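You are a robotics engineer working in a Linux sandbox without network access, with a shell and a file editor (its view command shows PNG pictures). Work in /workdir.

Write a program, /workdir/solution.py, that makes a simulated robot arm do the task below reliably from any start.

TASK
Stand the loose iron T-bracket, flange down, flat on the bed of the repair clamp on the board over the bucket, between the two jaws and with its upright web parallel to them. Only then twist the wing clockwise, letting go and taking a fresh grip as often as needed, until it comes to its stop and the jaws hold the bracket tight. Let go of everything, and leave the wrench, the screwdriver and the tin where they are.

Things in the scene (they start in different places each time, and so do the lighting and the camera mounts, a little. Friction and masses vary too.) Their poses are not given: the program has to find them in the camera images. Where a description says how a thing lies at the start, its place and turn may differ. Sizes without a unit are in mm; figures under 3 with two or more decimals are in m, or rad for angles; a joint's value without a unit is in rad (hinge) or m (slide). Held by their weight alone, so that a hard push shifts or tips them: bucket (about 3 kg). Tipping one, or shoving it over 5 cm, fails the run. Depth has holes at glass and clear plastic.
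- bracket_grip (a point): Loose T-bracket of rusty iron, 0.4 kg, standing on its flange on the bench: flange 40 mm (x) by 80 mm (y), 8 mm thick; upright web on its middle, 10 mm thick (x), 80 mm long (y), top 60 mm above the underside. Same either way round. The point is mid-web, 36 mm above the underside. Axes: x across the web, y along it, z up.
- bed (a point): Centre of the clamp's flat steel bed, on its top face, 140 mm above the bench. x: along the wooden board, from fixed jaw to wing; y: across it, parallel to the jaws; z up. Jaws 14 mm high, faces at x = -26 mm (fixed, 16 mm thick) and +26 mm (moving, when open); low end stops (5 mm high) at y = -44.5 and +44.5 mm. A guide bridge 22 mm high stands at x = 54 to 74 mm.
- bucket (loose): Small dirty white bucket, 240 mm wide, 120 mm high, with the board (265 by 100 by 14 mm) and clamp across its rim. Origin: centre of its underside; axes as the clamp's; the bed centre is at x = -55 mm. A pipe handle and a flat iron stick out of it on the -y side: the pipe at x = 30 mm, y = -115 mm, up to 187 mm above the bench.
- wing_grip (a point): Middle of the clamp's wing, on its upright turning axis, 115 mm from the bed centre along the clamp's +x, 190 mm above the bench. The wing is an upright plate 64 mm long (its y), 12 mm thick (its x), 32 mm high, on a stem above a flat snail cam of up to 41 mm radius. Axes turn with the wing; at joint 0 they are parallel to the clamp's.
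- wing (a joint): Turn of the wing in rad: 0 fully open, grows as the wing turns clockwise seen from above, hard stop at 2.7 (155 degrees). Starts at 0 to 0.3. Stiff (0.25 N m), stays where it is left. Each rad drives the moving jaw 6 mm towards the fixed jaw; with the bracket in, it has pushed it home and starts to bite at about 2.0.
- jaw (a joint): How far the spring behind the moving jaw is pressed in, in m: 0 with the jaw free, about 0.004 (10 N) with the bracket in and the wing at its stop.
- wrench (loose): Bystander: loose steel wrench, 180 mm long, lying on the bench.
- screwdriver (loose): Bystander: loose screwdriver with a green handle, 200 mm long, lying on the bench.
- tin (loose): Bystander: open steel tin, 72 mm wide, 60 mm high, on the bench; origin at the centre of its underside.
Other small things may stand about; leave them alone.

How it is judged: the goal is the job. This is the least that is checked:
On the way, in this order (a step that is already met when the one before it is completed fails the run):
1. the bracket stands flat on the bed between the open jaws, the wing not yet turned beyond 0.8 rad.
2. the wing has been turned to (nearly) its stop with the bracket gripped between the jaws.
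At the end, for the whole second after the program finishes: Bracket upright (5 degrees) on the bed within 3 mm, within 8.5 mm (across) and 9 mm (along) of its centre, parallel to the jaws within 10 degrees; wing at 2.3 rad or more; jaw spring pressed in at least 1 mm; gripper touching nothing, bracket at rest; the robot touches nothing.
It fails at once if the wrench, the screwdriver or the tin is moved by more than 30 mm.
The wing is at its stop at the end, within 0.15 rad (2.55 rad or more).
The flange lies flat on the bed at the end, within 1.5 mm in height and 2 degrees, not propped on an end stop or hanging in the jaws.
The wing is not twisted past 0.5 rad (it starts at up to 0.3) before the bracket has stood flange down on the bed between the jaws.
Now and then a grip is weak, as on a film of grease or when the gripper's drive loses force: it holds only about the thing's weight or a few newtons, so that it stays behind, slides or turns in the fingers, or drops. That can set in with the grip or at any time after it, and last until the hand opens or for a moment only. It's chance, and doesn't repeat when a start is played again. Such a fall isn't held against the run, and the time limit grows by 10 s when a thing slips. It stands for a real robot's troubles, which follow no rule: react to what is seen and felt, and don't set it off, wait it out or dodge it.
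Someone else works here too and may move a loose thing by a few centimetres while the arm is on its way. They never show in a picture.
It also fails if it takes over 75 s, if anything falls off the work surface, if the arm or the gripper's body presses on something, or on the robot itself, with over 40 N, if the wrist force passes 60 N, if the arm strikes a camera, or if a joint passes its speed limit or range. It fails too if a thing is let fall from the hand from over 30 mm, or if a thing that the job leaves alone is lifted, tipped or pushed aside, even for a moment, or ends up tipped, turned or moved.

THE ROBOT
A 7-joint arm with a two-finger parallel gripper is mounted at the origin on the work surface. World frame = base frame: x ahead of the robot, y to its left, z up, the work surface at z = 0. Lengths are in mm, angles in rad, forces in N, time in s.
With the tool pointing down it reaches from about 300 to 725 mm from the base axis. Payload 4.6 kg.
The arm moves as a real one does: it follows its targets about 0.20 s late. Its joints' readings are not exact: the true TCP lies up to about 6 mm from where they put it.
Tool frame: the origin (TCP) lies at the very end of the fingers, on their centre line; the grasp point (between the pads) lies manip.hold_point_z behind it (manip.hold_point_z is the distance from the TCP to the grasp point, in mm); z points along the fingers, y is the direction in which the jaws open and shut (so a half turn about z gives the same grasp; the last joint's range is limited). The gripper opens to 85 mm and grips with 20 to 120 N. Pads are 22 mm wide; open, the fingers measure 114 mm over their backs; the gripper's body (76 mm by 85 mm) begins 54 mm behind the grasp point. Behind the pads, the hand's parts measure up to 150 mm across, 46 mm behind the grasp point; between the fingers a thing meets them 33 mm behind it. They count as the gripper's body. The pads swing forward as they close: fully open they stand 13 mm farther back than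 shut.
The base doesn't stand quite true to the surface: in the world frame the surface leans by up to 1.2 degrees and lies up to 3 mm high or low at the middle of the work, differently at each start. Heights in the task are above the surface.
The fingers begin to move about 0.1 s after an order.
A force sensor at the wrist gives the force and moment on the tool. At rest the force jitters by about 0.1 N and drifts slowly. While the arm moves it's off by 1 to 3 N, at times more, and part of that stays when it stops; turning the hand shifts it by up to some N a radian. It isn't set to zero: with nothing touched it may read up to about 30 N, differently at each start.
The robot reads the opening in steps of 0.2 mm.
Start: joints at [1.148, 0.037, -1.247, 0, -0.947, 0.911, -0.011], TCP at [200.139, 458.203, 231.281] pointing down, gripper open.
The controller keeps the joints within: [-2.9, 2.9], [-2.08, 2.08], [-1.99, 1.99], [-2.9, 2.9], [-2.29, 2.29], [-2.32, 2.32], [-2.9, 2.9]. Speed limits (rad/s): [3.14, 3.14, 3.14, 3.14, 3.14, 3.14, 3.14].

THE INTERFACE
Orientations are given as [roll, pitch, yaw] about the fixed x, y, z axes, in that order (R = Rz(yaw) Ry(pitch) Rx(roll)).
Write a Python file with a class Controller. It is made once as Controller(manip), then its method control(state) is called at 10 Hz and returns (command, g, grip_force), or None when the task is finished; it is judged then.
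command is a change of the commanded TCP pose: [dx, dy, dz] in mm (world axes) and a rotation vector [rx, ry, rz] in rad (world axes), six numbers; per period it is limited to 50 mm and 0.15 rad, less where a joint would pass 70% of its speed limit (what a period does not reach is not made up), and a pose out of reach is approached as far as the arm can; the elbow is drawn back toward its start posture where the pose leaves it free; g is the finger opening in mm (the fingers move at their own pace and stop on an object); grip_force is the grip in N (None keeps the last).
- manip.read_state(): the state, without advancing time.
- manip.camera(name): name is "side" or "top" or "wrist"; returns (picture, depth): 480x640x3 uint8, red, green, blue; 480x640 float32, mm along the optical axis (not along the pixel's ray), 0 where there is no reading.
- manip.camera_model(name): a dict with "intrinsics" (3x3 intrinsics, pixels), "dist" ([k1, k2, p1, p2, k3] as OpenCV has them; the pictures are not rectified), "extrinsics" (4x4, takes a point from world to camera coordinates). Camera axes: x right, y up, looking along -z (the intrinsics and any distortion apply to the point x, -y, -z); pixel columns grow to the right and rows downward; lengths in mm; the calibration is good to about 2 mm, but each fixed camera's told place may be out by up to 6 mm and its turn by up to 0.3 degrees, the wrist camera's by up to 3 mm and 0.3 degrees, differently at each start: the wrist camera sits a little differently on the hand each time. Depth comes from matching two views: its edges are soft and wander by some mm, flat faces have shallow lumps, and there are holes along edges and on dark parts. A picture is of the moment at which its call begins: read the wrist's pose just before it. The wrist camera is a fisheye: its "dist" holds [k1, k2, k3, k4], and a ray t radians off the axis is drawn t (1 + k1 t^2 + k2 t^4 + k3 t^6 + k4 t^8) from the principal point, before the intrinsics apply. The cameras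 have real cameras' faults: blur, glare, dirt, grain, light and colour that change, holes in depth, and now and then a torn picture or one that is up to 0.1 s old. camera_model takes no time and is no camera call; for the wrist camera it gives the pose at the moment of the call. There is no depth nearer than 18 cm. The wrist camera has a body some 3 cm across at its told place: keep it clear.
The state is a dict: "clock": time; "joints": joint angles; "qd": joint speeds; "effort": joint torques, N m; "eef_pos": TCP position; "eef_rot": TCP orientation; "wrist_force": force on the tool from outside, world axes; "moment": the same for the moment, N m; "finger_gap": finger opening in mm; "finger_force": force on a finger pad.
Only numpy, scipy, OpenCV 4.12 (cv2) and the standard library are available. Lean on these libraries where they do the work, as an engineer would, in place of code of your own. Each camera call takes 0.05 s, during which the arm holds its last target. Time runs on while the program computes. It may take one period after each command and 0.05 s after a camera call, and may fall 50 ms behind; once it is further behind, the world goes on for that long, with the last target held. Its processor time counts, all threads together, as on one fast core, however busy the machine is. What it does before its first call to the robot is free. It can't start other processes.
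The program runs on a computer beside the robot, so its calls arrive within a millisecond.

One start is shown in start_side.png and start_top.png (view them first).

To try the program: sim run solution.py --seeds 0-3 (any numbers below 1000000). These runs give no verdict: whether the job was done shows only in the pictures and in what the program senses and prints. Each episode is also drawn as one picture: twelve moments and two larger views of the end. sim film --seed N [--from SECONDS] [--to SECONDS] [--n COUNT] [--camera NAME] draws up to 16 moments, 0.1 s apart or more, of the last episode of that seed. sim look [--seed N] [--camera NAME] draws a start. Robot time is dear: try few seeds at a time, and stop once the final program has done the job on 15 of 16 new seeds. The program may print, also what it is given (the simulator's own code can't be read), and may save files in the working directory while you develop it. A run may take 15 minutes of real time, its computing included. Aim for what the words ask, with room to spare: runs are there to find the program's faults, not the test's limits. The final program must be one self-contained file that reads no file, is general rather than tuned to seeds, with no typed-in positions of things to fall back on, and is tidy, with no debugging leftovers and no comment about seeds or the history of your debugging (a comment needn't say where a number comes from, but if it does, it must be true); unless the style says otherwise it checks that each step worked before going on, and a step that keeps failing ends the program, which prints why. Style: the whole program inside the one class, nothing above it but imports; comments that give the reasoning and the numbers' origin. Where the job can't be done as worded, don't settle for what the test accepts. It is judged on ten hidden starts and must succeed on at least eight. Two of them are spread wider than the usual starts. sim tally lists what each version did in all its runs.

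View /workdir/start_side.png

View /workdir/start_top.png

```bash
cd /workdir; ls -la; sim --help; sim run --help; sim look --help; sim film --help; nproc; python3 -c "import matplotlib; print('mpl')"
```

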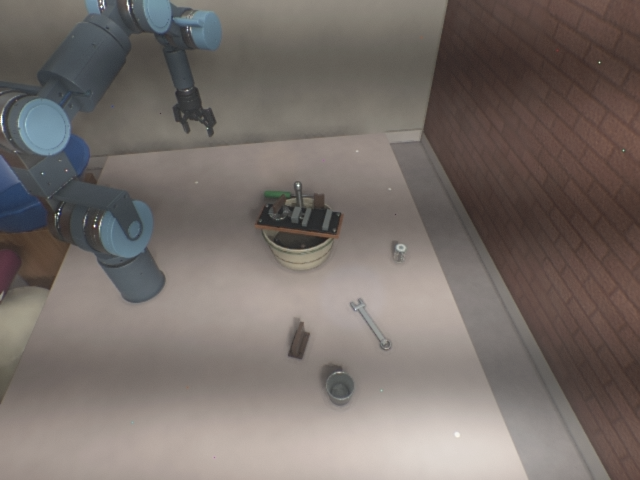

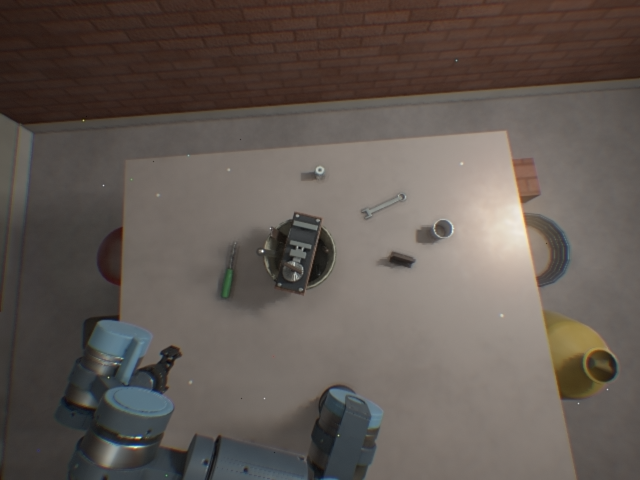

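```text
total 632
drwxr-xr-x  3 agent agent   4096 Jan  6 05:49 .
drwxr-xr-x 23 root  root    4096 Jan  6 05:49 ..
drwxr-xr-x  2 agent agent   4096 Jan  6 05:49 pics
-rw-r--r--  1 agent agent 339373 Jan  1  1970 start_side.png
-rw-r--r--  1 agent agent 290822 Jan  1  1970 start_top.png
usage: sim [-h] {run,look,film,tally} ...

positional arguments:
  {run,look,film,tally}

options:
  -h, --help            show this help message and exit
usage: sim run [-h] [--seeds SEEDS] [--film] program

positional arguments:
  program

options:
  -h, --help     show this help message and exit
  --seeds SEEDS
  --film
usage: sim look [-h] [--seed SEED] [--camera CAMERA]

options:
  -h, --help       show this help message and exit
  --seed SEED
  --camera CAMERA
usage: sim film [-h] [--seed SEED] [--from START] [--to STOP] [--n N]
                [--camera CAMERA]

options:
  -h, --help       show this help message and exit
  --seed SEED
  --from START
  --to STOP
  --n N
  --camera CAMERA
4
Traceback (most recent call last):
  File "<string>", line 1, in <module>
    import matplotlib; print('mpl')
    ^^^^^^^^^^^^^^^^^
ModuleNotFoundError: No module named 'matplotlib'
```

```bash
cd /workdir; mkdir -p data dev; cat > dev/grab.py <<'E'
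import numpy as np, pickle, time
class Controller:
    def __init__(s, manip):
        s.m=manip
    def control(s, st):
        m=s.m
        print(st, m.hold_point_z, [a for a in dir(m) if not a.startswith('_')])
        d={'st':st}
        for n in ('side','top','wrist'):
            d[n]=[(m.camera_model(n),)+tuple(m.camera(n)) for i in range(3)]
            print(n,d[n][0][0])
        import os
        k=len([f for f in os.listdir('/workdir/data') if f.startswith('g')])
        pickle.dump(d,open('/workdir/data/g%d_%d.pkl'%(k,os.getpid()),'wb'))
        return None
E
sim run dev/grab.py --seeds 0-5; ls data pics
```

```text
seed 0: ran (1.75 s)
  peaks (forces smoothed over 0.04 s; joint_speed as a share of its limit): {'wrist_N': 0.07, 'joint_speed': 0.0}
  printed:
    {'clock': 0.0, 'joints': array([ 1.14768867e+00,  3.71164512e-02, -1.24718822e+00,  6.41035382e-05,
           -9.47188140e-01,  9.10664841e-01, -1.12764886e-02]), 'qd': array([-3.71957742e-03, -2.33865125e-03, -2.81538796e-03, -8.53871113e-05,
            1.49099449e-03,  5.44067606e-03,  1.93392419e-04]), 'effort': array([-2.55615650e-01, -5.59543858e+01,  4.83157429e+01, -3.04034735e+00,
            7.07347073e+00,  1.69600488e-02,  6.39990842e-02]), 'eef_pos': array([200.04432223, 458.05055152, 231.06032421]), 'eef_rot': array([-3.14152481e+00,  5.64274409e-04,  1.15894942e+00]), 'wrist_force': array([  7.85459641,  15.39814538, -25.81113266]), 'moment': array([ 0.35675471, -0.45988567, -0.16772835]), 'finger_force': 0.0, 'finger_gap': 85.412} 18.700000000000003 ['Unreachable', 'camera', 'camera_model', 'hold_point_z', 'read_state']
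    side {'intrinsics': array([[391.46,   0.  , 321.97],
           [  0.  , 391.02, 241.88],
           [  0.  ,   0.  ,   1.  ]]), 'dist': array([-0.05175,  0.06278,  0.00049,  0.00097, -0.02126]), 'extrinsics': array([[ 9.97882071e-01, -6.49393622e-02,  3.77501361e-03,
            -5.67210200e+02],
           [ 4.51444642e-02,  7.33152280e-01,  6.78564449e-01,
            -1.04278261e+02],
           [-4.68332024e-02, -6.76956877e-01,  7.34531169e-01,
            -1.22908568e+03],
           [ 0.00000000e+00,  0.00000000e+00,  0.00000000e+00,
             1.00000000e+00]])}
    top {'intrinsics': array([[352.16666667,   0.        , 328.54666667],
           [  0.        , 352.16666667, 232.38666667],
           [  0.        ,   0.        ,   1.        ]]), 'dist': array([0., 0., 0., 0., 0.]), 'extrinsics': array([[-2.57049100e-02, -9.99581268e-01, -1.32870843e-02,
            -1.15920031e+00],
           [ 9.78307259e-01, -2.78864646e-02,  2.05273601e-01,
            -5.81719440e+02],
           [-2.05558176e-01, -7.72231157e-03,  9.78614430e-01,
            -1.15643419e+03],
           [ 0.00000000e+00,  0.00000000e+00,  0.00000000e+00,
             1.00000000e+00]])}
    wrist {'intrinsics': array([[217.09333333,   0.        , 321.82666667],
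           [  0.        , 193.21333333, 243.15333333],
           [  0.        ,   0.        ,   1.        ]]), 'dist': array([-0.01477, -0.03108,  0.00975, -0.00104]), 'extrinsics': array([[ 9.16205763e-01, -4.00707037e-01,  9.33178949e-04,
            -2.32337360e+00],
           [ 3.82194755e-01,  8.73173504e-01, -3.02481736e-01,
            -4.36529672e+02],
           [ 1.20391733e-01,  2.77492166e-01,  9.53154724e-01,
            -5.28997177e+02],
           [ 0.00000000e+00,  0.00000000e+00,  0.00000000e+00,
             1.00000000e+00]])}
seed 1: ran (1.75 s)
  peaks (forces smoothed over 0.04 s; joint_speed as a share of its limit): {'wrist_N': 0.03, 'joint_speed': 0.0}
  printed:
    {'clock': 0.0, 'joints': array([ 1.14770885e+00,  3.71391673e-02, -1.24703655e+00,  5.06889947e-05,
           -9.47189318e-01,  9.10707350e-01, -1.13063200e-02]), 'qd': array([-0.00311198, -0.00106955,  0.0043989 ,  0.00317826,  0.00232171,
            0.00266206,  0.00153034]), 'effort': array([-8.76228903e-01, -5.47206074e+01,  5.26182787e+01, -3.04308657e+00,
            5.47972917e+00, -1.97441774e-02,  6.28780438e-02]), 'eef_pos': array([200.05478875, 458.08313467, 231.12318804]), 'eef_rot': array([-3.14153863e+00,  4.79153132e-04,  1.15899562e+00]), 'wrist_force': array([  2.37636641, -14.46445676,  -6.6499475 ]), 'moment': array([-0.15367667,  0.05190184, -0.18427249]), 'finger_force': 0.0, 'finger_gap': 85.412} 18.700000000000003 ['Unreachable', 'camera', 'camera_model', 'hold_point_z', 'read_state']
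    side {'intrinsics': array([[391.46,   0.  , 321.97],
           [  0.  , 391.02, 241.88],
           [  0.  ,   0.  ,   1.  ]]), 'dist': array([-0.05175,  0.06278,  0.00049,  0.00097, -0.02126]), 'extrinsics': array([[ 9.95238130e-01, -9.07151402e-02, -3.56627047e-02,
            -5.59894483e+02],
           [ 9.16575463e-02,  7.46480223e-01,  6.59064618e-01,
            -1.34941180e+02],
           [-3.31656354e-02, -6.59194994e-01,  7.51240308e-01,
            -1.23740106e+03],
           [ 0.00000000e+00,  0.00000000e+00,  0.00000000e+00,
             1.00000000e+00]])}
    top {'intrinsics': array([[352.16666667,   0.        , 328.54666667],
           [  0.        , 352.16666667, 232.38666667],
           [  0.        ,   0.        ,   1.        ]]), 'dist': array([0., 0., 0., 0., 0.]), 'extrinsics': array([[-4.07197546e-02, -9.99149172e-01, -6.54477479e-03,
             2.11880820e+01],
           [ 9.79650947e-01, -4.12118148e-02,  1.96432200e-01,
            -5.77100747e+02],
           [-1.96534792e-01,  1.58707615e-03,  9.80495567e-01,
            -1.18358120e+03],
           [ 0.00000000e+00,  0.00000000e+00,  0.00000000e+00,
             1.00000000e+00]])}
    wrist {'intrinsics': array([[217.09333333,   0.        , 321.82666667],
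           [  0.        , 193.21333333, 243.15333333],
           [  0.        ,   0.        ,   1.        ]]), 'dist': array([-0.01477, -0.03108,  0.00975, -0.00104]), 'extrinsics': array([[ 9.16207931e-01, -4.00702079e-01,  9.32969000e-04,
            -2.31851886e+00],
           [ 3.82205519e-01,  8.73211433e-01, -3.02358620e-01,
            -4.36566889e+02],
           [ 1.20341049e-01,  2.77379952e-01,  9.53193786e-01,
            -5.29070534e+02],
           [ 0.00000000e+00,  0.00000000e+00,  0.00000000e+00,
             1.00000000e+00]])}
seed 2: ran (1.75 s)
  peaks (forces smoothed over 0.04 s; joint_speed as a share of its limit): {'wrist_N': 0.03, 'joint_speed': 0.0}
  printed:
    {'clock': 0.0, 'joints': array([ 1.14772330e+00,  3.71299376e-02, -1.24719967e+00,  6.25883645e-05,
           -9.47199491e-01,  9.10716277e-01, -1.12963757e-02]), 'qd': array([ 0.00207291,  0.00017595,  0.00240487, -0.00245542,  0.00107598,
            0.00022304,  0.0005058 ]), 'effort': array([-1.05366128e-01, -5.62124417e+01,  4.82650376e+01, -2.45534898e+00,
            5.26912359e+00,  3.80693257e-02, -1.10892039e-02]), 'eef_pos': array([200.01726388, 458.03089198, 231.04675606]), 'eef_rot': array([-3.14152527e+00,  6.52005813e-04,  1.15900351e+00]), 'wrist_force': array([ -0.58457136,  -5.68866315, -22.09318729]), 'moment': array([ 0.21437752,  0.29447784, -0.0828061 ]), 'finger_force': 0.0, 'finger_gap': 85.412} 18.700000000000003 ['Unreachable', 'camera', 'camera_model', 'hold_point_z', 'read_state']
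    side {'intrinsics': array([[391.46,   0.  , 321.97],
           [  0.  , 391.02, 241.88],
           [  0.  ,   0.  ,   1.  ]]), 'dist': array([-0.05175,  0.06278,  0.00049,  0.00097, -0.02126]), 'extrinsics': array([[ 9.96249198e-01, -8.57869467e-02,  1.13197105e-02,
            -5.81760084e+02],
           [ 5.75238774e-02,  7.54321953e-01,  6.53979660e-01,
            -1.01555864e+02],
           [-6.46416244e-02, -6.50875558e-01,  7.56427438e-01,
            -1.23607481e+03],
           [ 0.00000000e+00,  0.00000000e+00,  0.00000000e+00,
             1.00000000e+00]])}
    top {'intrinsics': array([[352.16666667,   0.        , 328.54666667],
           [  0.        , 352.16666667, 232.38666667],
           [  0.        ,   0.        ,   1.        ]]), 'dist': array([0., 0., 0., 0., 0.]), 'extrinsics': array([[-1.08193936e-01, -9.94062270e-01, -1.15877113e-02,
             4.59835348e+01],
           [ 9.71290715e-01, -1.08185267e-01,  2.11873297e-01,
            -5.80812286e+02],
           [-2.11868870e-01,  1.16683696e-02,  9.77228444e-01,
            -1.17906552e+03],
           [ 0.00000000e+00,  0.00000000e+00,  0.00000000e+00,
             1.00000000e+00]])}
    wrist {'intrinsics': array([[217.09333333,   0.        , 321.82666667],
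           [  0.        , 193.21333333, 243.15333333],
           [  0.        ,   0.        ,   1.        ]]), 'dist': array([-0.01477, -0.03108,  0.00975, -0.00104]), 'extrinsics': array([[ 9.16205436e-01, -4.00707788e-01,  9.31763407e-04,
            -2.31567035e+00],
           [ 3.82177373e-01,  8.73132556e-01, -3.02621868e-01,
            -4.36413645e+02],
           [ 1.20449386e-01,  2.77619899e-01,  9.53110244e-01,
            -5.29022618e+02],
           [ 0.00000000e+00,  0.00000000e+00,  0.00000000e+00,
             1.00000000e+00]])}
seed 3: ran (1.75 s)
  peaks (forces smoothed over 0.04 s; joint_speed as a share of its limit): {'wrist_N': 0.03, 'joint_speed': 0.0}
  printed:
    {'clock': 0.0, 'joints': array([ 1.14770155e+00,  3.71254525e-02, -1.24721454e+00,  5.73305544e-05,
           -9.47162440e-01,  9.10696232e-01, -1.12915135e-02]), 'qd': array([ 2.85083696e-04,  1.12445540e-03, -3.20146906e-04, -2.06255921e-03,
           -2.54250048e-04, -1.70864054e-03, -5.46191958e-05]), 'effort': array([  0.87809506, -56.14637886,  48.292393  ,  -2.8904288 ,
             7.05464405,   0.0760008 ,   0.07737016]), 'eef_pos': array([200.03741265, 458.04319287, 231.04581624]), 'eef_rot': array([-3.14153084e+00,  6.05357092e-04,  1.15897540e+00]), 'wrist_force': array([ 7.2026303 , -0.15682069,  0.42289647]), 'moment': array([-0.00147661, -0.09697772, -0.05467294]), 'finger_force': 0.0, 'finger_gap': 85.412} 18.700000000000003 ['Unreachable', 'camera', 'camera_model', 'hold_point_z', 'read_state']
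    side {'intrinsics': array([[391.46,   0.  , 321.97],
           [  0.  , 391.02, 241.88],
           [  0.  ,   0.  ,   1.  ]]), 'dist': array([-0.05175,  0.06278,  0.00049,  0.00097, -0.02126]), 'extrinsics': array([[ 9.96744500e-01, -7.61317856e-02,  2.65396477e-02,
            -5.55365580e+02],
           [ 3.91843216e-02,  7.45110202e-01,  6.65789287e-01,
            -9.84111070e+01],
           [-7.04626895e-02, -6.62581872e-01,  7.45667669e-01,
            -1.19884720e+03],
           [ 0.00000000e+00,  0.00000000e+00,  0.00000000e+00,
             1.00000000e+00]])}
    top {'intrinsics': array([[352.16666667,   0.        , 328.54666667],
           [  0.        , 352.16666667, 232.38666667],
           [  0.        ,   0.        ,   1.        ]]), 'dist': array([0., 0., 0., 0., 0.]), 'extrinsics': array([[ 2.32251513e-02, -9.99665594e-01, -1.13706695e-02,
            -1.80966925e+00],
           [ 9.79736918e-01,  2.04959309e-02,  1.99237267e-01,
            -5.58891926e+02],
           [-1.98937589e-01, -1.57675803e-02,  9.79885309e-01,
            -1.18121602e+03],
           [ 0.00000000e+00,  0.00000000e+00,  0.00000000e+00,
             1.00000000e+00]])}
    wrist {'intrinsics': array([[217.09333333,   0.        , 321.82666667],
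           [  0.        , 193.21333333, 243.15333333],
           [  0.        ,   0.        ,   1.        ]]), 'dist': array([-0.01477, -0.03108,  0.00975, -0.00104]), 'extrinsics': array([[ 9.16202183e-01, -4.00715214e-01,  9.36598481e-04,
            -2.32367320e+00],
           [ 3.82202881e-01,  8.73168259e-01, -3.02486609e-01,
            -4.36526136e+02],
           [ 1.20393178e-01,  2.77496862e-01,  9.53153175e-01,
            -5.28998044e+02],
           [ 0.00000000e+00,  0.00000000e+00,  0.00000000e+00,
             1.00000000e+00]])}
seed 4: ran (1.75 s)
  peaks (forces smoothed over 0.04 s; joint_speed as a share of its limit): {'wrist_N': 0.03, 'joint_speed': 0.0}
  printed:
    {'clock': 0.0, 'joints': array([ 1.14771023e+00,  3.71854617e-02, -1.24720308e+00,  7.37654406e-05,
           -9.47185746e-01,  9.10698411e-01, -1.13242984e-02]), 'qd': array([-0.00111326, -0.00153415, -0.00176757,  0.00072878,  0.00167364,
           -0.00070949, -0.00018145]), 'effort': array([-5.87086893e-01, -4.96602837e+01,  4.81569257e+01, -2.48529539e+00,
            7.24454610e+00,  4.93752720e-02, -2.79915747e-02]), 'eef_pos': array([200.02182557, 458.03779331, 231.01876524]), 'eef_rot': array([-3.14151422e+00,  6.79203053e-04,  1.15902152e+00]), 'wrist_force': array([-17.78072199,  -1.37083182,  -5.4452584 ]), 'moment': array([ 0.02773971,  0.54905328, -0.19017123]), 'finger_force': 0.0, 'finger_gap': 85.412} 18.700000000000003 ['Unreachable', 'camera', 'camera_model', 'hold_point_z', 'read_state']
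    side {'intrinsics': array([[391.46,   0.  , 321.97],
           [  0.  , 391.02, 241.88],
           [  0.  ,   0.  ,   1.  ]]), 'dist': array([-0.05175,  0.06278,  0.00049,  0.00097, -0.02126]), 'extrinsics': array([[ 9.99787288e-01, -1.62207459e-02, -1.27383936e-02,
            -5.39018342e+02],
           [ 2.05923421e-02,  7.50472462e-01,  6.60580835e-01,
            -8.92912462e+01],
           [-1.15530028e-03, -6.60702634e-01,  7.50646851e-01,
            -1.28620096e+03],
           [ 0.00000000e+00,  0.00000000e+00,  0.00000000e+00,
             1.00000000e+00]])}
    top {'intrinsics': array([[352.16666667,   0.        , 328.54666667],
           [  0.        , 352.16666667, 232.38666667],
           [  0.        ,   0.        ,   1.        ]]), 'dist': array([0., 0., 0., 0., 0.]), 'extrinsics': array([[ 8.92200927e-02, -9.96003215e-01,  4.16787963e-03,
            -4.46906593e+01],
           [ 9.74855818e-01,  8.81821120e-02,  2.04646157e-01,
            -5.82228535e+02],
           [-2.04195763e-01, -1.41954674e-02,  9.78827145e-01,
            -1.18278900e+03],
           [ 0.00000000e+00,  0.00000000e+00,  0.00000000e+00,
             1.00000000e+00]])}
    wrist {'intrinsics': array([[217.09333333,   0.        , 321.82666667],
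           [  0.        , 193.21333333, 243.15333333],
           [  0.        ,   0.        ,   1.        ]]), 'dist': array([-0.01477, -0.03108,  0.00975, -0.00104]), 'extrinsics': array([[ 9.16206964e-01, -4.00704295e-01,  9.31051939e-04,
            -2.31658463e+00],
           [ 3.82172379e-01,  8.73130714e-01, -3.02633489e-01,
            -4.36487590e+02],
           [ 1.20453609e-01,  2.77630732e-01,  9.53106555e-01,
            -5.28982769e+02],
           [ 0.00000000e+00,  0.00000000e+00,  0.00000000e+00,
             1.00000000e+00]])}
seed 5: ran (1.75 s)
  peaks (forces smoothed over 0.04 s; joint_speed as a share of its limit): {'wrist_N': 0.03, 'joint_speed': 0.0}
  printed:
    {'clock': 0.0, 'joints': array([ 1.14771150e+00,  3.71091963e-02, -1.24703325e+00,  3.86935029e-05,
           -9.47176114e-01,  9.10676012e-01, -1.13289746e-02]), 'qd': array([-0.00172426, -0.00404819,  0.00220878, -0.00028756,  0.00148293,
           -0.00412423, -0.0020405 ]), 'effort': array([-2.88084871e-01, -5.63754655e+01,  5.27026995e+01, -3.16744545e+00,
            6.99211448e+00,  2.30450517e-02,  9.23347848e-02]), 'eef_pos': array([200.06709724, 458.10009555, 231.14131173]), 'eef_rot': array([-3.14155100e+00,  4.01475531e-04,  1.15901754e+00]), 'wrist_force': array([  3.6490652 , -18.15694865,  -3.50487296]), 'moment': array([-1.09149978, -0.3618712 ,  0.7533373 ]), 'finger_force': 0.0, 'finger_gap': 85.412} 18.700000000000003 ['Unreachable', 'camera', 'camera_model', 'hold_point_z', 'read_state']
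    side {'intrinsics': array([[391.46,   0.  , 321.97],
           [  0.  , 391.02, 241.88],
           [  0.  ,   0.  ,   1.  ]]), 'dist': array([-0.05175,  0.06278,  0.00049,  0.00097, -0.02126]), 'extrinsics': array([[ 9.94988401e-01, -9.81385707e-02, -1.91547154e-02,
            -5.50519402e+02],
           [ 8.47630976e-02,  7.26225632e-01,  6.82210780e-01,
            -1.44158289e+02],
           [-5.30405456e-02, -6.80415426e-01,  7.30904609e-01,
            -1.23034047e+03],
           [ 0.00000000e+00,  0.00000000e+00,  0.00000000e+00,
             1.00000000e+00]])}
    top {'intrinsics': array([[352.16666667,   0.        , 328.54666667],
           [  0.        , 352.16666667, 232.38666667],
           [  0.        ,   0.        ,   1.        ]]), 'dist': array([0., 0., 0., 0., 0.]), 'extrinsics': array([[-1.08320610e-01, -9.93914905e-01, -1.99951778e-02,
             4.79013814e+01],
           [ 9.73605615e-01, -1.10128921e-01,  1.99909299e-01,
            -5.69306763e+02],
           [-2.00894880e-01,  2.18687987e-03,  9.79610364e-01,
            -1.16829692e+03],
           [ 0.00000000e+00,  0.00000000e+00,  0.00000000e+00,
             1.00000000e+00]])}
    wrist {'intrinsics': array([[217.09333333,   0.        , 321.82666667],
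           [  0.        , 193.21333333, 243.15333333],
           [  0.        ,   0.        ,   1.        ]]), 'dist': array([-0.01477, -0.03108,  0.00975, -0.00104]), 'extrinsics': array([[ 9.16206129e-01, -4.00706195e-01,  9.35445356e-04,
            -2.32105375e+00],
           [ 3.82228747e-01,  8.73252331e-01, -3.02211103e-01,
            -4.36682224e+02],
           [ 1.20280981e-01,  2.77245218e-01,  9.53240565e-01,
            -5.29045643e+02],
           [ 0.00000000e+00,  0.00000000e+00,  0.00000000e+00,
             1.00000000e+00]])}
6 run
data:
g0_885.pkl
g1_884.pkl
g2_883.pkl
g3_886.pkl
g4_2689.pkl
g5_2687.pkl

pics:
```

```bash
cd /workdir; cat > dev/common.py <<'E'
import numpy as np, cv2, pickle, glob
from scipy.spatial.transform import Rotation as Rot
np.set_printoptions(precision=2,suppress=True,linewidth=160)
def rays(mod,fish):
    u,v=np.meshgrid(np.arange(640.),np.arange(480.)); p=np.stack([u,v],-1).reshape(-1,1,2)
    K=mod['intrinsics'];D=np.array(mod['dist'],float)
    q=cv2.fisheye.undistortPoints(p,K,D) if fish else cv2.undistortPoints(p,K,D)
    q=q.reshape(480,640,2)
    return np.dstack([q[...,0],-q[...,1],-np.ones((480,640))])
def cloud(mod,dep,fish):
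    T=np.linalg.inv(mod['extrinsics'])
    return (rays(mod,fish)*dep[...,None])@T[:3,:3].T+T[:3,3]
def hcol(z,ok,lo=-10,hi=220):
    c=cv2.applyColorMap(np.clip((z-lo)/(hi-lo)*255,0,255).astype(np.uint8),cv2.COLORMAP_TURBO); c[~ok]=0; return c
E
cat > dev/v1.py <<'E'
from common import *
rows=[]
for f in sorted(glob.glob('../data/g*.pkl')):
    d=pickle.load(open(f,'rb'))
    mod,im,dep=d['top'][0]; P=cloud(mod,dep,0)
    a=im[130:350,170:500,::-1]; b=hcol(P[...,2],dep>0)[130:350,170:500]
    mod,im,dep=d['side'][0]; P=cloud(mod,dep,0)
    c=im[160:430,170:500,::-1]; e=hcol(P[...,2],dep>0)[160:430,170:500]
    rows.append(np.vstack([a,b,c,e]))
cv2.imwrite('../pics/a.png',np.hstack(rows))
mod,im,dep=d['wrist'][0]; P=cloud(mod,dep,1)
cv2.imwrite('../pics/b.png',np.hstack([im[...,::-1],hcol(P[...,2],dep>0)]))
st=d['st'];T=np.eye(4);T[:3,:3]=Rot.from_euler('xyz',st['eef_rot']).as_matrix();T[:3,3]=st['eef_pos']
print(np.linalg.inv(T)@np.linalg.inv(mod['extrinsics']))
for n in('top','side'):print(np.linalg.inv(d[n][0][0]['extrinsics']))
E
cd dev; python3 v1.py
```

View /workdir/pics/a.png

View /workdir/pics/b.png

```text
[[  -0.      0.95    0.3    76.2 ]
 [   1.      0.     -0.      2.27]
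 [  -0.      0.3    -0.95 -141.12]
 [   0.      0.      0.      1.  ]]
[[   0.09    0.97   -0.2   330.06]
 [  -1.      0.09   -0.01   -9.96]
 [   0.      0.2     0.98 1277.08]
 [   0.      0.      0.      1.  ]]
[[   1.      0.02   -0.    539.26]
 [  -0.02    0.75   -0.66 -791.53]
 [  -0.01    0.66    0.75 1017.6 ]
 [   0.      0.      0.      1.  ]]
```

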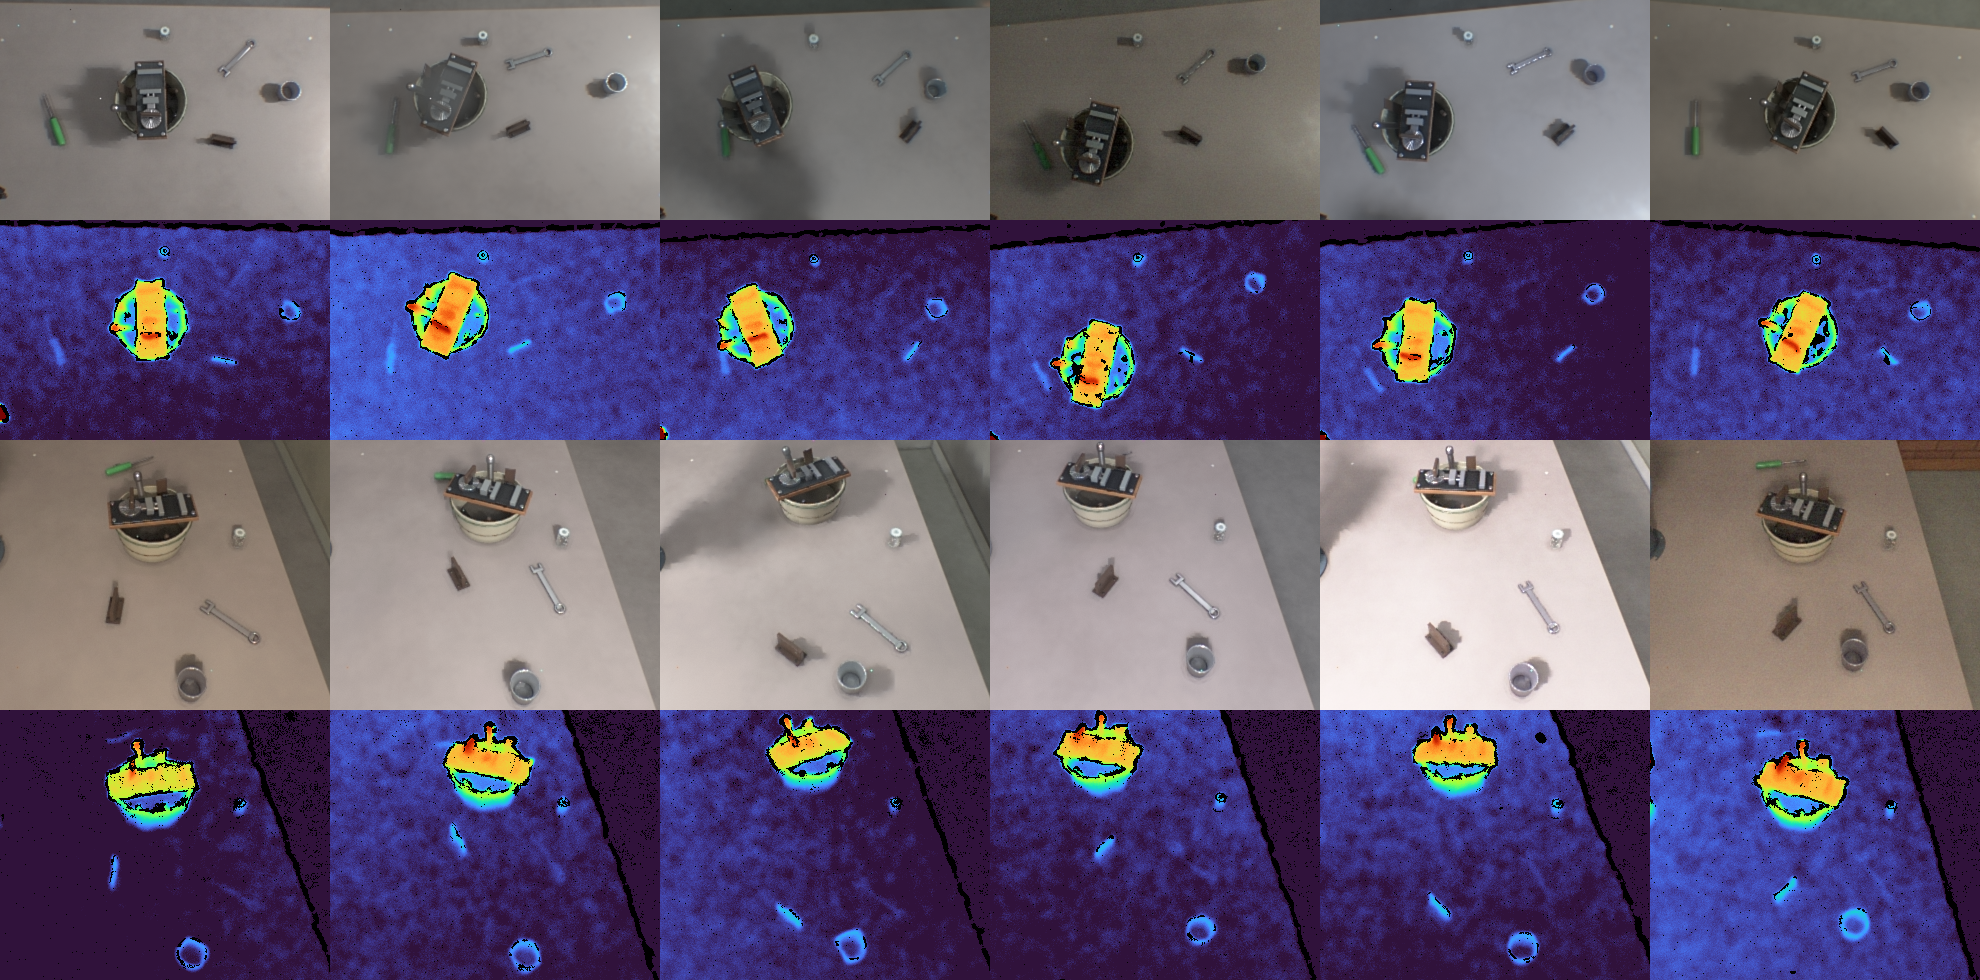

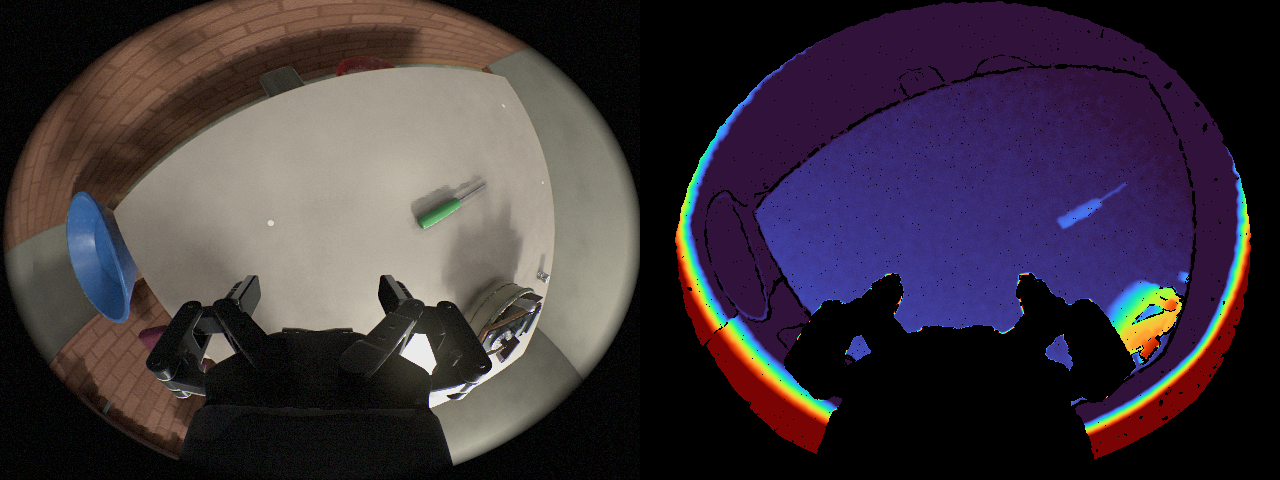

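```bash
cd /workdir; cat > dev/v2.py <<'E'
from common import *
def plane(P):
    for tol in (25,10,6):
        if tol==25: k=np.abs(P[:,2])<25
        else: k=np.abs(P[:,2]-A@c)<tol
        A=np.c_[P[:,:2],np.ones(len(P))]; c=np.linalg.lstsq(A[k],P[k,2],rcond=None)[0]
    return c
for f in sorted(glob.glob('../data/g*.pkl')):
  d=pickle.load(open(f,'rb'))
  for n in('top','side'):
    mod,im,dep=d[n][0]; P=cloud(mod,dep,0)
    ok=(dep>0)&(P[...,0]>220)&(P[...,0]<850)&(abs(P[...,1])<550)
    c=plane(P[ok][::7]); h=P[...,2]-P[...,0]*c[0]-P[...,1]*c[1]-c[2]
    print(f,n,c*[57,57,1],np.std(h[ok&(abs(h)<15)]))
    m=(ok&(h>10)).astype(np.uint8); m=cv2.morphologyEx(m,cv2.MORPH_CLOSE,np.ones((3,3)))
    N,L,S,_=cv2.connectedComponentsWithStats(m)
    for i in range(1,N):
        k=(L==i)&ok
        if k.sum()<15: continue
        Q=P[k]; w,v=np.linalg.eigh(np.cov(Q[:,:2].T))
        print('   ',k.sum(),Q.mean(0),np.percentile(h[k],[50,95]),np.sqrt(w*12),np.median(im[k],0),np.median(im[ok],0))
E
cd dev; python3 v2.py
```

```text
../data/g0_885.pkl top [  1.11   0.15 -13.51] 3.7192042630663282
    72 [827.35   0.41  31.83] [27.62 47.86] [33.07 40.94] [115.5 114.5 115. ] [130. 126. 124.]
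    4356 [560.12  39.34 101.04] [119.08 158.09] [229.53 248.08] [67. 67. 67.] [130. 126. 124.]
    300 [ 620.19 -464.46   22.47] [24.25 44.32] [58.83 81.81] [87.  87.5 97. ] [130. 126. 124.]
    263 [452.15 372.34  13.27] [17.6  24.76] [ 34.5  107.85] [ 76. 117.  78.] [130. 126. 124.]
    201 [ 433.4  -215.25   20.87] [22.73 49.12] [28.15 95.68] [70. 62. 57.] [130. 126. 124.]
    5672 [268.2  388.45 634.3 ] [655.54 738.37] [117.95 152.19] [76. 90. 98.] [130. 126. 124.]
../data/g0_885.pkl side [  1.16   0.04 -25.02] 3.460657400410288
    2252 [271.52 396.96 553.88] [612.39 660.87] [120.33 148.95] [73.  82.5 88. ] [151. 133. 119.]
    4720 [551.26  52.78  81.75] [110.   155.47] [236.43 357.15] [91. 83. 71.] [151. 133. 119.]
    45 [669.   396.6   -2.26] [ 8.88 11.91] [21.19 56.74] [125. 110.  98.] [151. 133. 119.]
    17 [784.51 362.22   0.59] [10.35 12.4 ] [13.51 32.31] [128. 114. 100.] [151. 133. 119.]
    80 [834.28  -7.08  22.22] [28.77 54.89] [22.04 27.42] [124. 113. 100.] [151. 133. 119.]
    332 [ 434.42 -204.26   12.2 ] [24.68 54.08] [ 30.94 111.3 ] [81. 65. 53.] [151. 133. 119.]
    16 [ 753.28 -273.2     0.2 ] [10.15 11.94] [ 8.72 19.39] [139.5 128.5 120.5] [151. 133. 119.]
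    591 [ 622.4  -438.12   14.68] [26.53 46.37] [72.23 76.2 ] [103.  92.  88.] [151. 133. 119.]
../data/g1_884.pkl top [-0.08  0.73  8.95] 3.5274368256231514
    103 [828.    -4.06  36.39] [29.54 46.8 ] [34.25 48.81] [123. 123. 121.] [126. 123. 121.]
    4383 [600.27 110.18 117.33] [127.68 161.8 ] [212.32 243.  ] [81. 81. 81.] [126. 123. 121.]
    397 [ 648.26 -470.09   28.65] [26.4  46.92] [65.1  84.33] [ 99. 106. 115.] [126. 123. 121.]
    199 [ 497.44 -119.12   33.8 ] [25.16 48.66] [28.24 90.89] [72. 64. 61.] [126. 123. 121.]
    265 [472.45 327.37  30.96] [18.82 26.82] [ 31.37 100.85] [76. 86. 78.] [126. 123. 121.]
    7290 [269.92 385.23 640.46] [639.31 725.55] [122.55 163.27] [75. 89. 96.] [126. 123. 121.]
../data/g1_884.pkl side [-0.38  0.82  2.56] 3.4551230701046194
    1959 [280.09 376.25 618.04] [614.28 654.36] [ 82.42 137.08] [105. 134. 154.] [179. 167. 162.]
    38 [222.   446.83 478.77] [470.36 490.95] [ 4.8  39.66] [73.5 83.5 93. ] [179. 167. 162.]
    247 [237.22 443.51 327.13] [316.03 391.66] [37.54 45.26] [49. 49. 51.] [179. 167. 162.]
    29 [382.03 518.71  17.27] [ 9.99 12.78] [15.16 62.43] [149. 139. 134.] [179. 167. 162.]
    4564 [588.73 113.23  98.07] [111.73 157.9 ] [242.62 309.45] [105.  105.   91.5] [179. 167. 162.]
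    22 [307.49 467.32  17.16] [10.2  11.78] [25.86 42.89] [150.  140.  135.5] [179. 167. 162.]
    138 [825.72   0.49  25.66] [28.49 48.16] [34.5  76.18] [147. 143. 138.] [179. 167. 162.]
    358 [ 487.64 -108.18   27.34] [26.26 52.43] [ 36.08 117.08] [97.  82.5 75. ] [179. 167. 162.]
    92 [ 771.11 -224.21    5.43] [11.11 15.1 ] [18.63 53.14] [165.5 162.  160. ] [179. 167. 162.]
    749 [ 643.91 -452.25   17.98] [24.34 47.74] [69.16 71.81] [129. 130. 132.] [179. 167. 162.]
../data/g2_883.pkl top [-1.04  0.15  8.48] 3.670144181836985
    72 [817.7    1.92  23.26] [30.63 46.92] [35.69 38.33] [102. 107. 107.] [105. 105. 104.]
    20 [826.53 205.57   1.91] [ 8.34 11.15] [13.6  24.33] [105. 104. 103.] [105. 105. 104.]
    4451 [562.12 219.35 100.96] [118.52 160.03] [231.75 255.38] [53. 58. 57.] [105. 105. 104.]
    348 [ 620.65 -433.12   21.09] [24.35 43.51] [75.83 79.46] [73. 80. 84.] [105. 105. 104.]
    213 [ 465.65 -324.59   23.69] [19.94 47.97] [34.71 79.61] [55. 53. 54.] [105. 105. 104.]
    5594 [266.69 396.75 628.95] [644.67 718.66] [117.24 140.16] [54. 69. 77.] [105. 105. 104.]
    28 [250.25 -64.86  12.4 ] [ 8.36 12.12] [15.54 26.09] [127. 127. 125.] [105. 105. 104.]
../data/g2_883.pkl side [-1.05 -0.14  4.35] 3.370904879220901
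    2690 [270.35 383.42 587.24] [617.59 676.84] [132.71 138.09] [ 76.  93. 104.] [180. 171. 166.]
    15 [478.95 513.83  14.06] [15.58 33.98] [20.79 62.63] [130. 124. 122.] [180. 171. 166.]
    3790 [574.94 193.22  91.65] [113.53 155.69] [225.22 281.21] [97. 89. 82.] [180. 171. 166.]
    35 [813.65 393.37  -1.56] [10.58 13.54] [25.72 39.46] [150. 141. 137.] [180. 171. 166.]
    105 [823.56   5.87  14.  ] [19.91 53.4 ] [28.37 69.69] [166. 161. 158.] [180. 171. 166.]
    33 [383.89  48.7    6.78] [10.21 12.66] [19.54 30.29] [154. 146. 143.] [180. 171. 166.]
    393 [ 472.67 -336.07   28.47] [31.49 54.44] [31.24 91.36] [102.  87.  79.] [180. 171. 166.]
    19 [ 759.2  -344.94    1.81] [10.8  13.08] [10.95 16.68] [155. 161. 161.] [180. 171. 166.]
    702 [ 622.37 -422.38   23.24] [29.06 47.64] [72.06 80.57] [120. 124. 126.] [180. 171. 166.]
../data/g3_886.pkl top [ 0.32  0.83 -6.39] 3.8087705484611454
    114 [828.03  -7.23  30.17] [32.74 52.51] [32.71 53.45] [80. 78. 74.] [93. 88. 81.]
    385 [ 701.93 -427.8    18.25] [26.9  47.65] [73.01 76.85] [62. 65. 63.] [93. 88. 81.]
    51 [ 690.13 -172.98    4.46] [10.1  13.29] [18.52 47.01] [78. 78. 73.] [93. 88. 81.]
    4359 [454.45 168.54 103.93] [124.01 160.73] [220.76 248.89] [40. 39. 36.] [93. 88. 81.]
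    175 [ 458.45 -155.     21.75] [26.2  47.83] [32.   95.51] [52. 44. 38.] [93. 88. 81.]
    224 [441.29 379.78  19.19] [17.88 25.57] [ 27.21 108.75] [30.  47.5 30. ] [93. 88. 81.]
    6123 [270.24 391.34 636.24] [648.63 735.3 ] [123.01 158.79] [51. 59. 59.] [93. 88. 81.]
../data/g3_886.pkl side [ 0.34  0.84 -5.83] 3.4476788766313216
    2625 [272.14 393.45 563.02] [602.65 654.94] [123.13 152.94] [ 93. 113. 135.] [178. 167. 169.]
    16 [433.17 512.22  15.61] [11.81 18.44] [22.08 54.48] [133. 126. 128.] [178. 167. 169.]
    3933 [453.31 164.32  99.97] [114.72 159.22] [228.66 262.11] [103.  99.  97.] [178. 167. 169.]
    20 [693.22 478.01  15.42] [10.68 12.29] [21.44 42.38] [152.  142.5 145. ] [178. 167. 169.]
    19 [286.83 464.01  12.81] [11.09 13.57] [14.97 33.27] [148. 139. 141.] [178. 167. 169.]
    97 [832.68  -1.27  28.06] [27.4  50.98] [27.97 41.74] [137. 134. 135.] [178. 167. 169.]
    342 [ 458.67 -148.15   22.6 ] [24.77 51.39] [35.12 81.23] [96.5 82.  78.5] [178. 167. 169.]
    69 [ 676.01 -146.1     7.3 ] [11.19 14.86] [29.63 31.84] [156. 148. 156.] [178. 167. 169.]
    21 [ 743.94 -238.57    5.12] [10.36 11.78] [10.77 28.88] [213. 213. 221.] [178. 167. 169.]
    599 [ 701.69 -404.36   20.84] [27.52 47.01] [68.99 80.69] [128. 128. 135.] [178. 167. 169.]
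../data/g4_2689.pkl top [-0.1   1.03 -4.29] 3.655831411922747
    88 [823.77  -1.06  24.34] [29.35 51.78] [33.43 42.85] [116.5 125.  131.5] [131. 134. 141.]
    26 [ 697.93 -520.72   -5.  ] [10.79 13.01] [16.46 28.83] [139. 140. 146.] [131. 134. 141.]
    373 [ 639.29 -444.02   11.93] [24.5  43.44] [73.17 83.09] [ 84.  88. 105.] [131. 134. 141.]
    4410 [524.9  197.02 103.94] [126.82 158.23] [213.05 250.91] [52.5 55.  59. ] [131. 134. 141.]
    173 [ 435.8  -304.53   16.79] [25.1  47.36] [28.19 84.34] [78. 78. 82.] [131. 134. 141.]
    187 [415.3  372.58  19.07] [17.2  25.09] [ 22.81 102.48] [ 68. 125.  87.] [131. 134. 141.]
    6448 [268.05 390.25 625.96] [642.83 727.84] [121.39 152.51] [58. 79. 97.] [131. 134. 141.]
../data/g4_2689.pkl side [ 0.05  1.14 -0.97] 3.4433609158588347
    2022 [272.79 374.01 627.71] [621.68 681.59] [ 77.66 135.61] [106. 130. 152.] [237. 226. 224.]
    37 [222.2  441.91 513.51] [508.98 521.66] [ 5.35 37.17] [52. 56. 62.] [237. 226. 224.]
    75 [222.72 448.82 406.69] [397.46 433.13] [ 5.96 47.8 ] [57. 55. 58.] [237. 226. 224.]
    201 [239.34 442.27 309.8 ] [306.27 333.81] [35.23 39.26] [72. 71. 74.] [237. 226. 224.]
    3897 [517.73 184.23 103.96] [115.22 156.04] [227.29 261.75] [149. 136. 127.] [237. 226. 224.]
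    26 [674.74 377.87  21.46] [12.92 27.05] [29.71 72.16] [160. 148. 145.] [237. 226. 224.]
    134 [824.57   5.9   27.53] [24.8  52.63] [33.36 73.07] [203. 193. 191.] [237. 226. 224.]
    406 [ 433.62 -299.66   23.19] [25.41 56.95] [35.2 89. ] [142.5 120.  112. ] [237. 226. 224.]
    655 [ 637.79 -421.09   20.67] [29.35 47.74] [73.1  80.75] [164. 153. 167.] [237. 226. 224.]
../data/g5_2687.pkl top [-0.65 -0.09  5.69] 3.741033704572738
    62 [829.25   3.34  27.38] [34.78 51.14] [35.5 37.8] [133.5 137.5 126. ] [107. 103.  96.]
    3986 [539.03  34.95 108.75] [132.17 160.2 ] [215.17 248.66] [52. 54. 50.] [107. 103.  96.]
    31 [ 739.82 -221.2     7.77] [10.26 14.11] [13.28 38.39] [108. 107. 105.] [107. 103.  96.]
    309 [ 672.62 -395.66   24.91] [25.92 42.9 ] [63.7  83.89] [67. 68. 72.] [107. 103.  96.]
    27 [535.69 418.71   9.15] [10.39 14.31] [13.49 34.71] [80. 78. 76.] [107. 103.  96.]
    177 [ 494.32 -282.14   29.19] [24.96 51.48] [36.23 92.66] [51. 48. 41.] [107. 103.  96.]
    212 [415.7  401.2   17.84] [18.29 25.11] [29.98 92.25] [ 65. 100.  61.] [107. 103.  96.]
    5540 [268.7  391.41 632.38] [643.28 723.48] [118.02 150.22] [62. 75. 77.] [107. 103.  96.]
../data/g5_2687.pkl side [-0.85 -0.07 12.16] 3.6344569840352254
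    2348 [271.51 378.63 586.1 ] [608.6  666.08] [125.58 134.48] [ 82.  97. 100.] [149. 129. 114.]
    168 [410.07 393.95  22.4 ] [16.76 24.22] [48.73 92.24] [ 85. 109.  75.] [149. 129. 114.]
    19 [272.92 358.36  16.28] [ 8.51 11.56] [13.37 37.43] [120. 103.  91.] [149. 129. 114.]
    4584 [534.89  18.83 108.67] [121.28 160.34] [225.73 255.4 ] [84. 71. 62.] [149. 129. 114.]
    104 [821.46 -12.31  27.86] [26.85 46.03] [27.81 45.96] [116.  103.   90.5] [149. 129. 114.]
    38 [ 716.45 -168.57   11.97] [10.42 13.37] [22.82 41.12] [117.5 104.   99. ] [149. 129. 114.]
    372 [ 491.78 -289.7    34.64] [27.53 51.74] [33.93 90.8 ] [80.5 62.  51. ] [149. 129. 114.]
    729 [ 668.6  -381.08   32.14] [30.16 48.04] [74.82 86.29] [99. 89. 85.] [149. 129. 114.]
```

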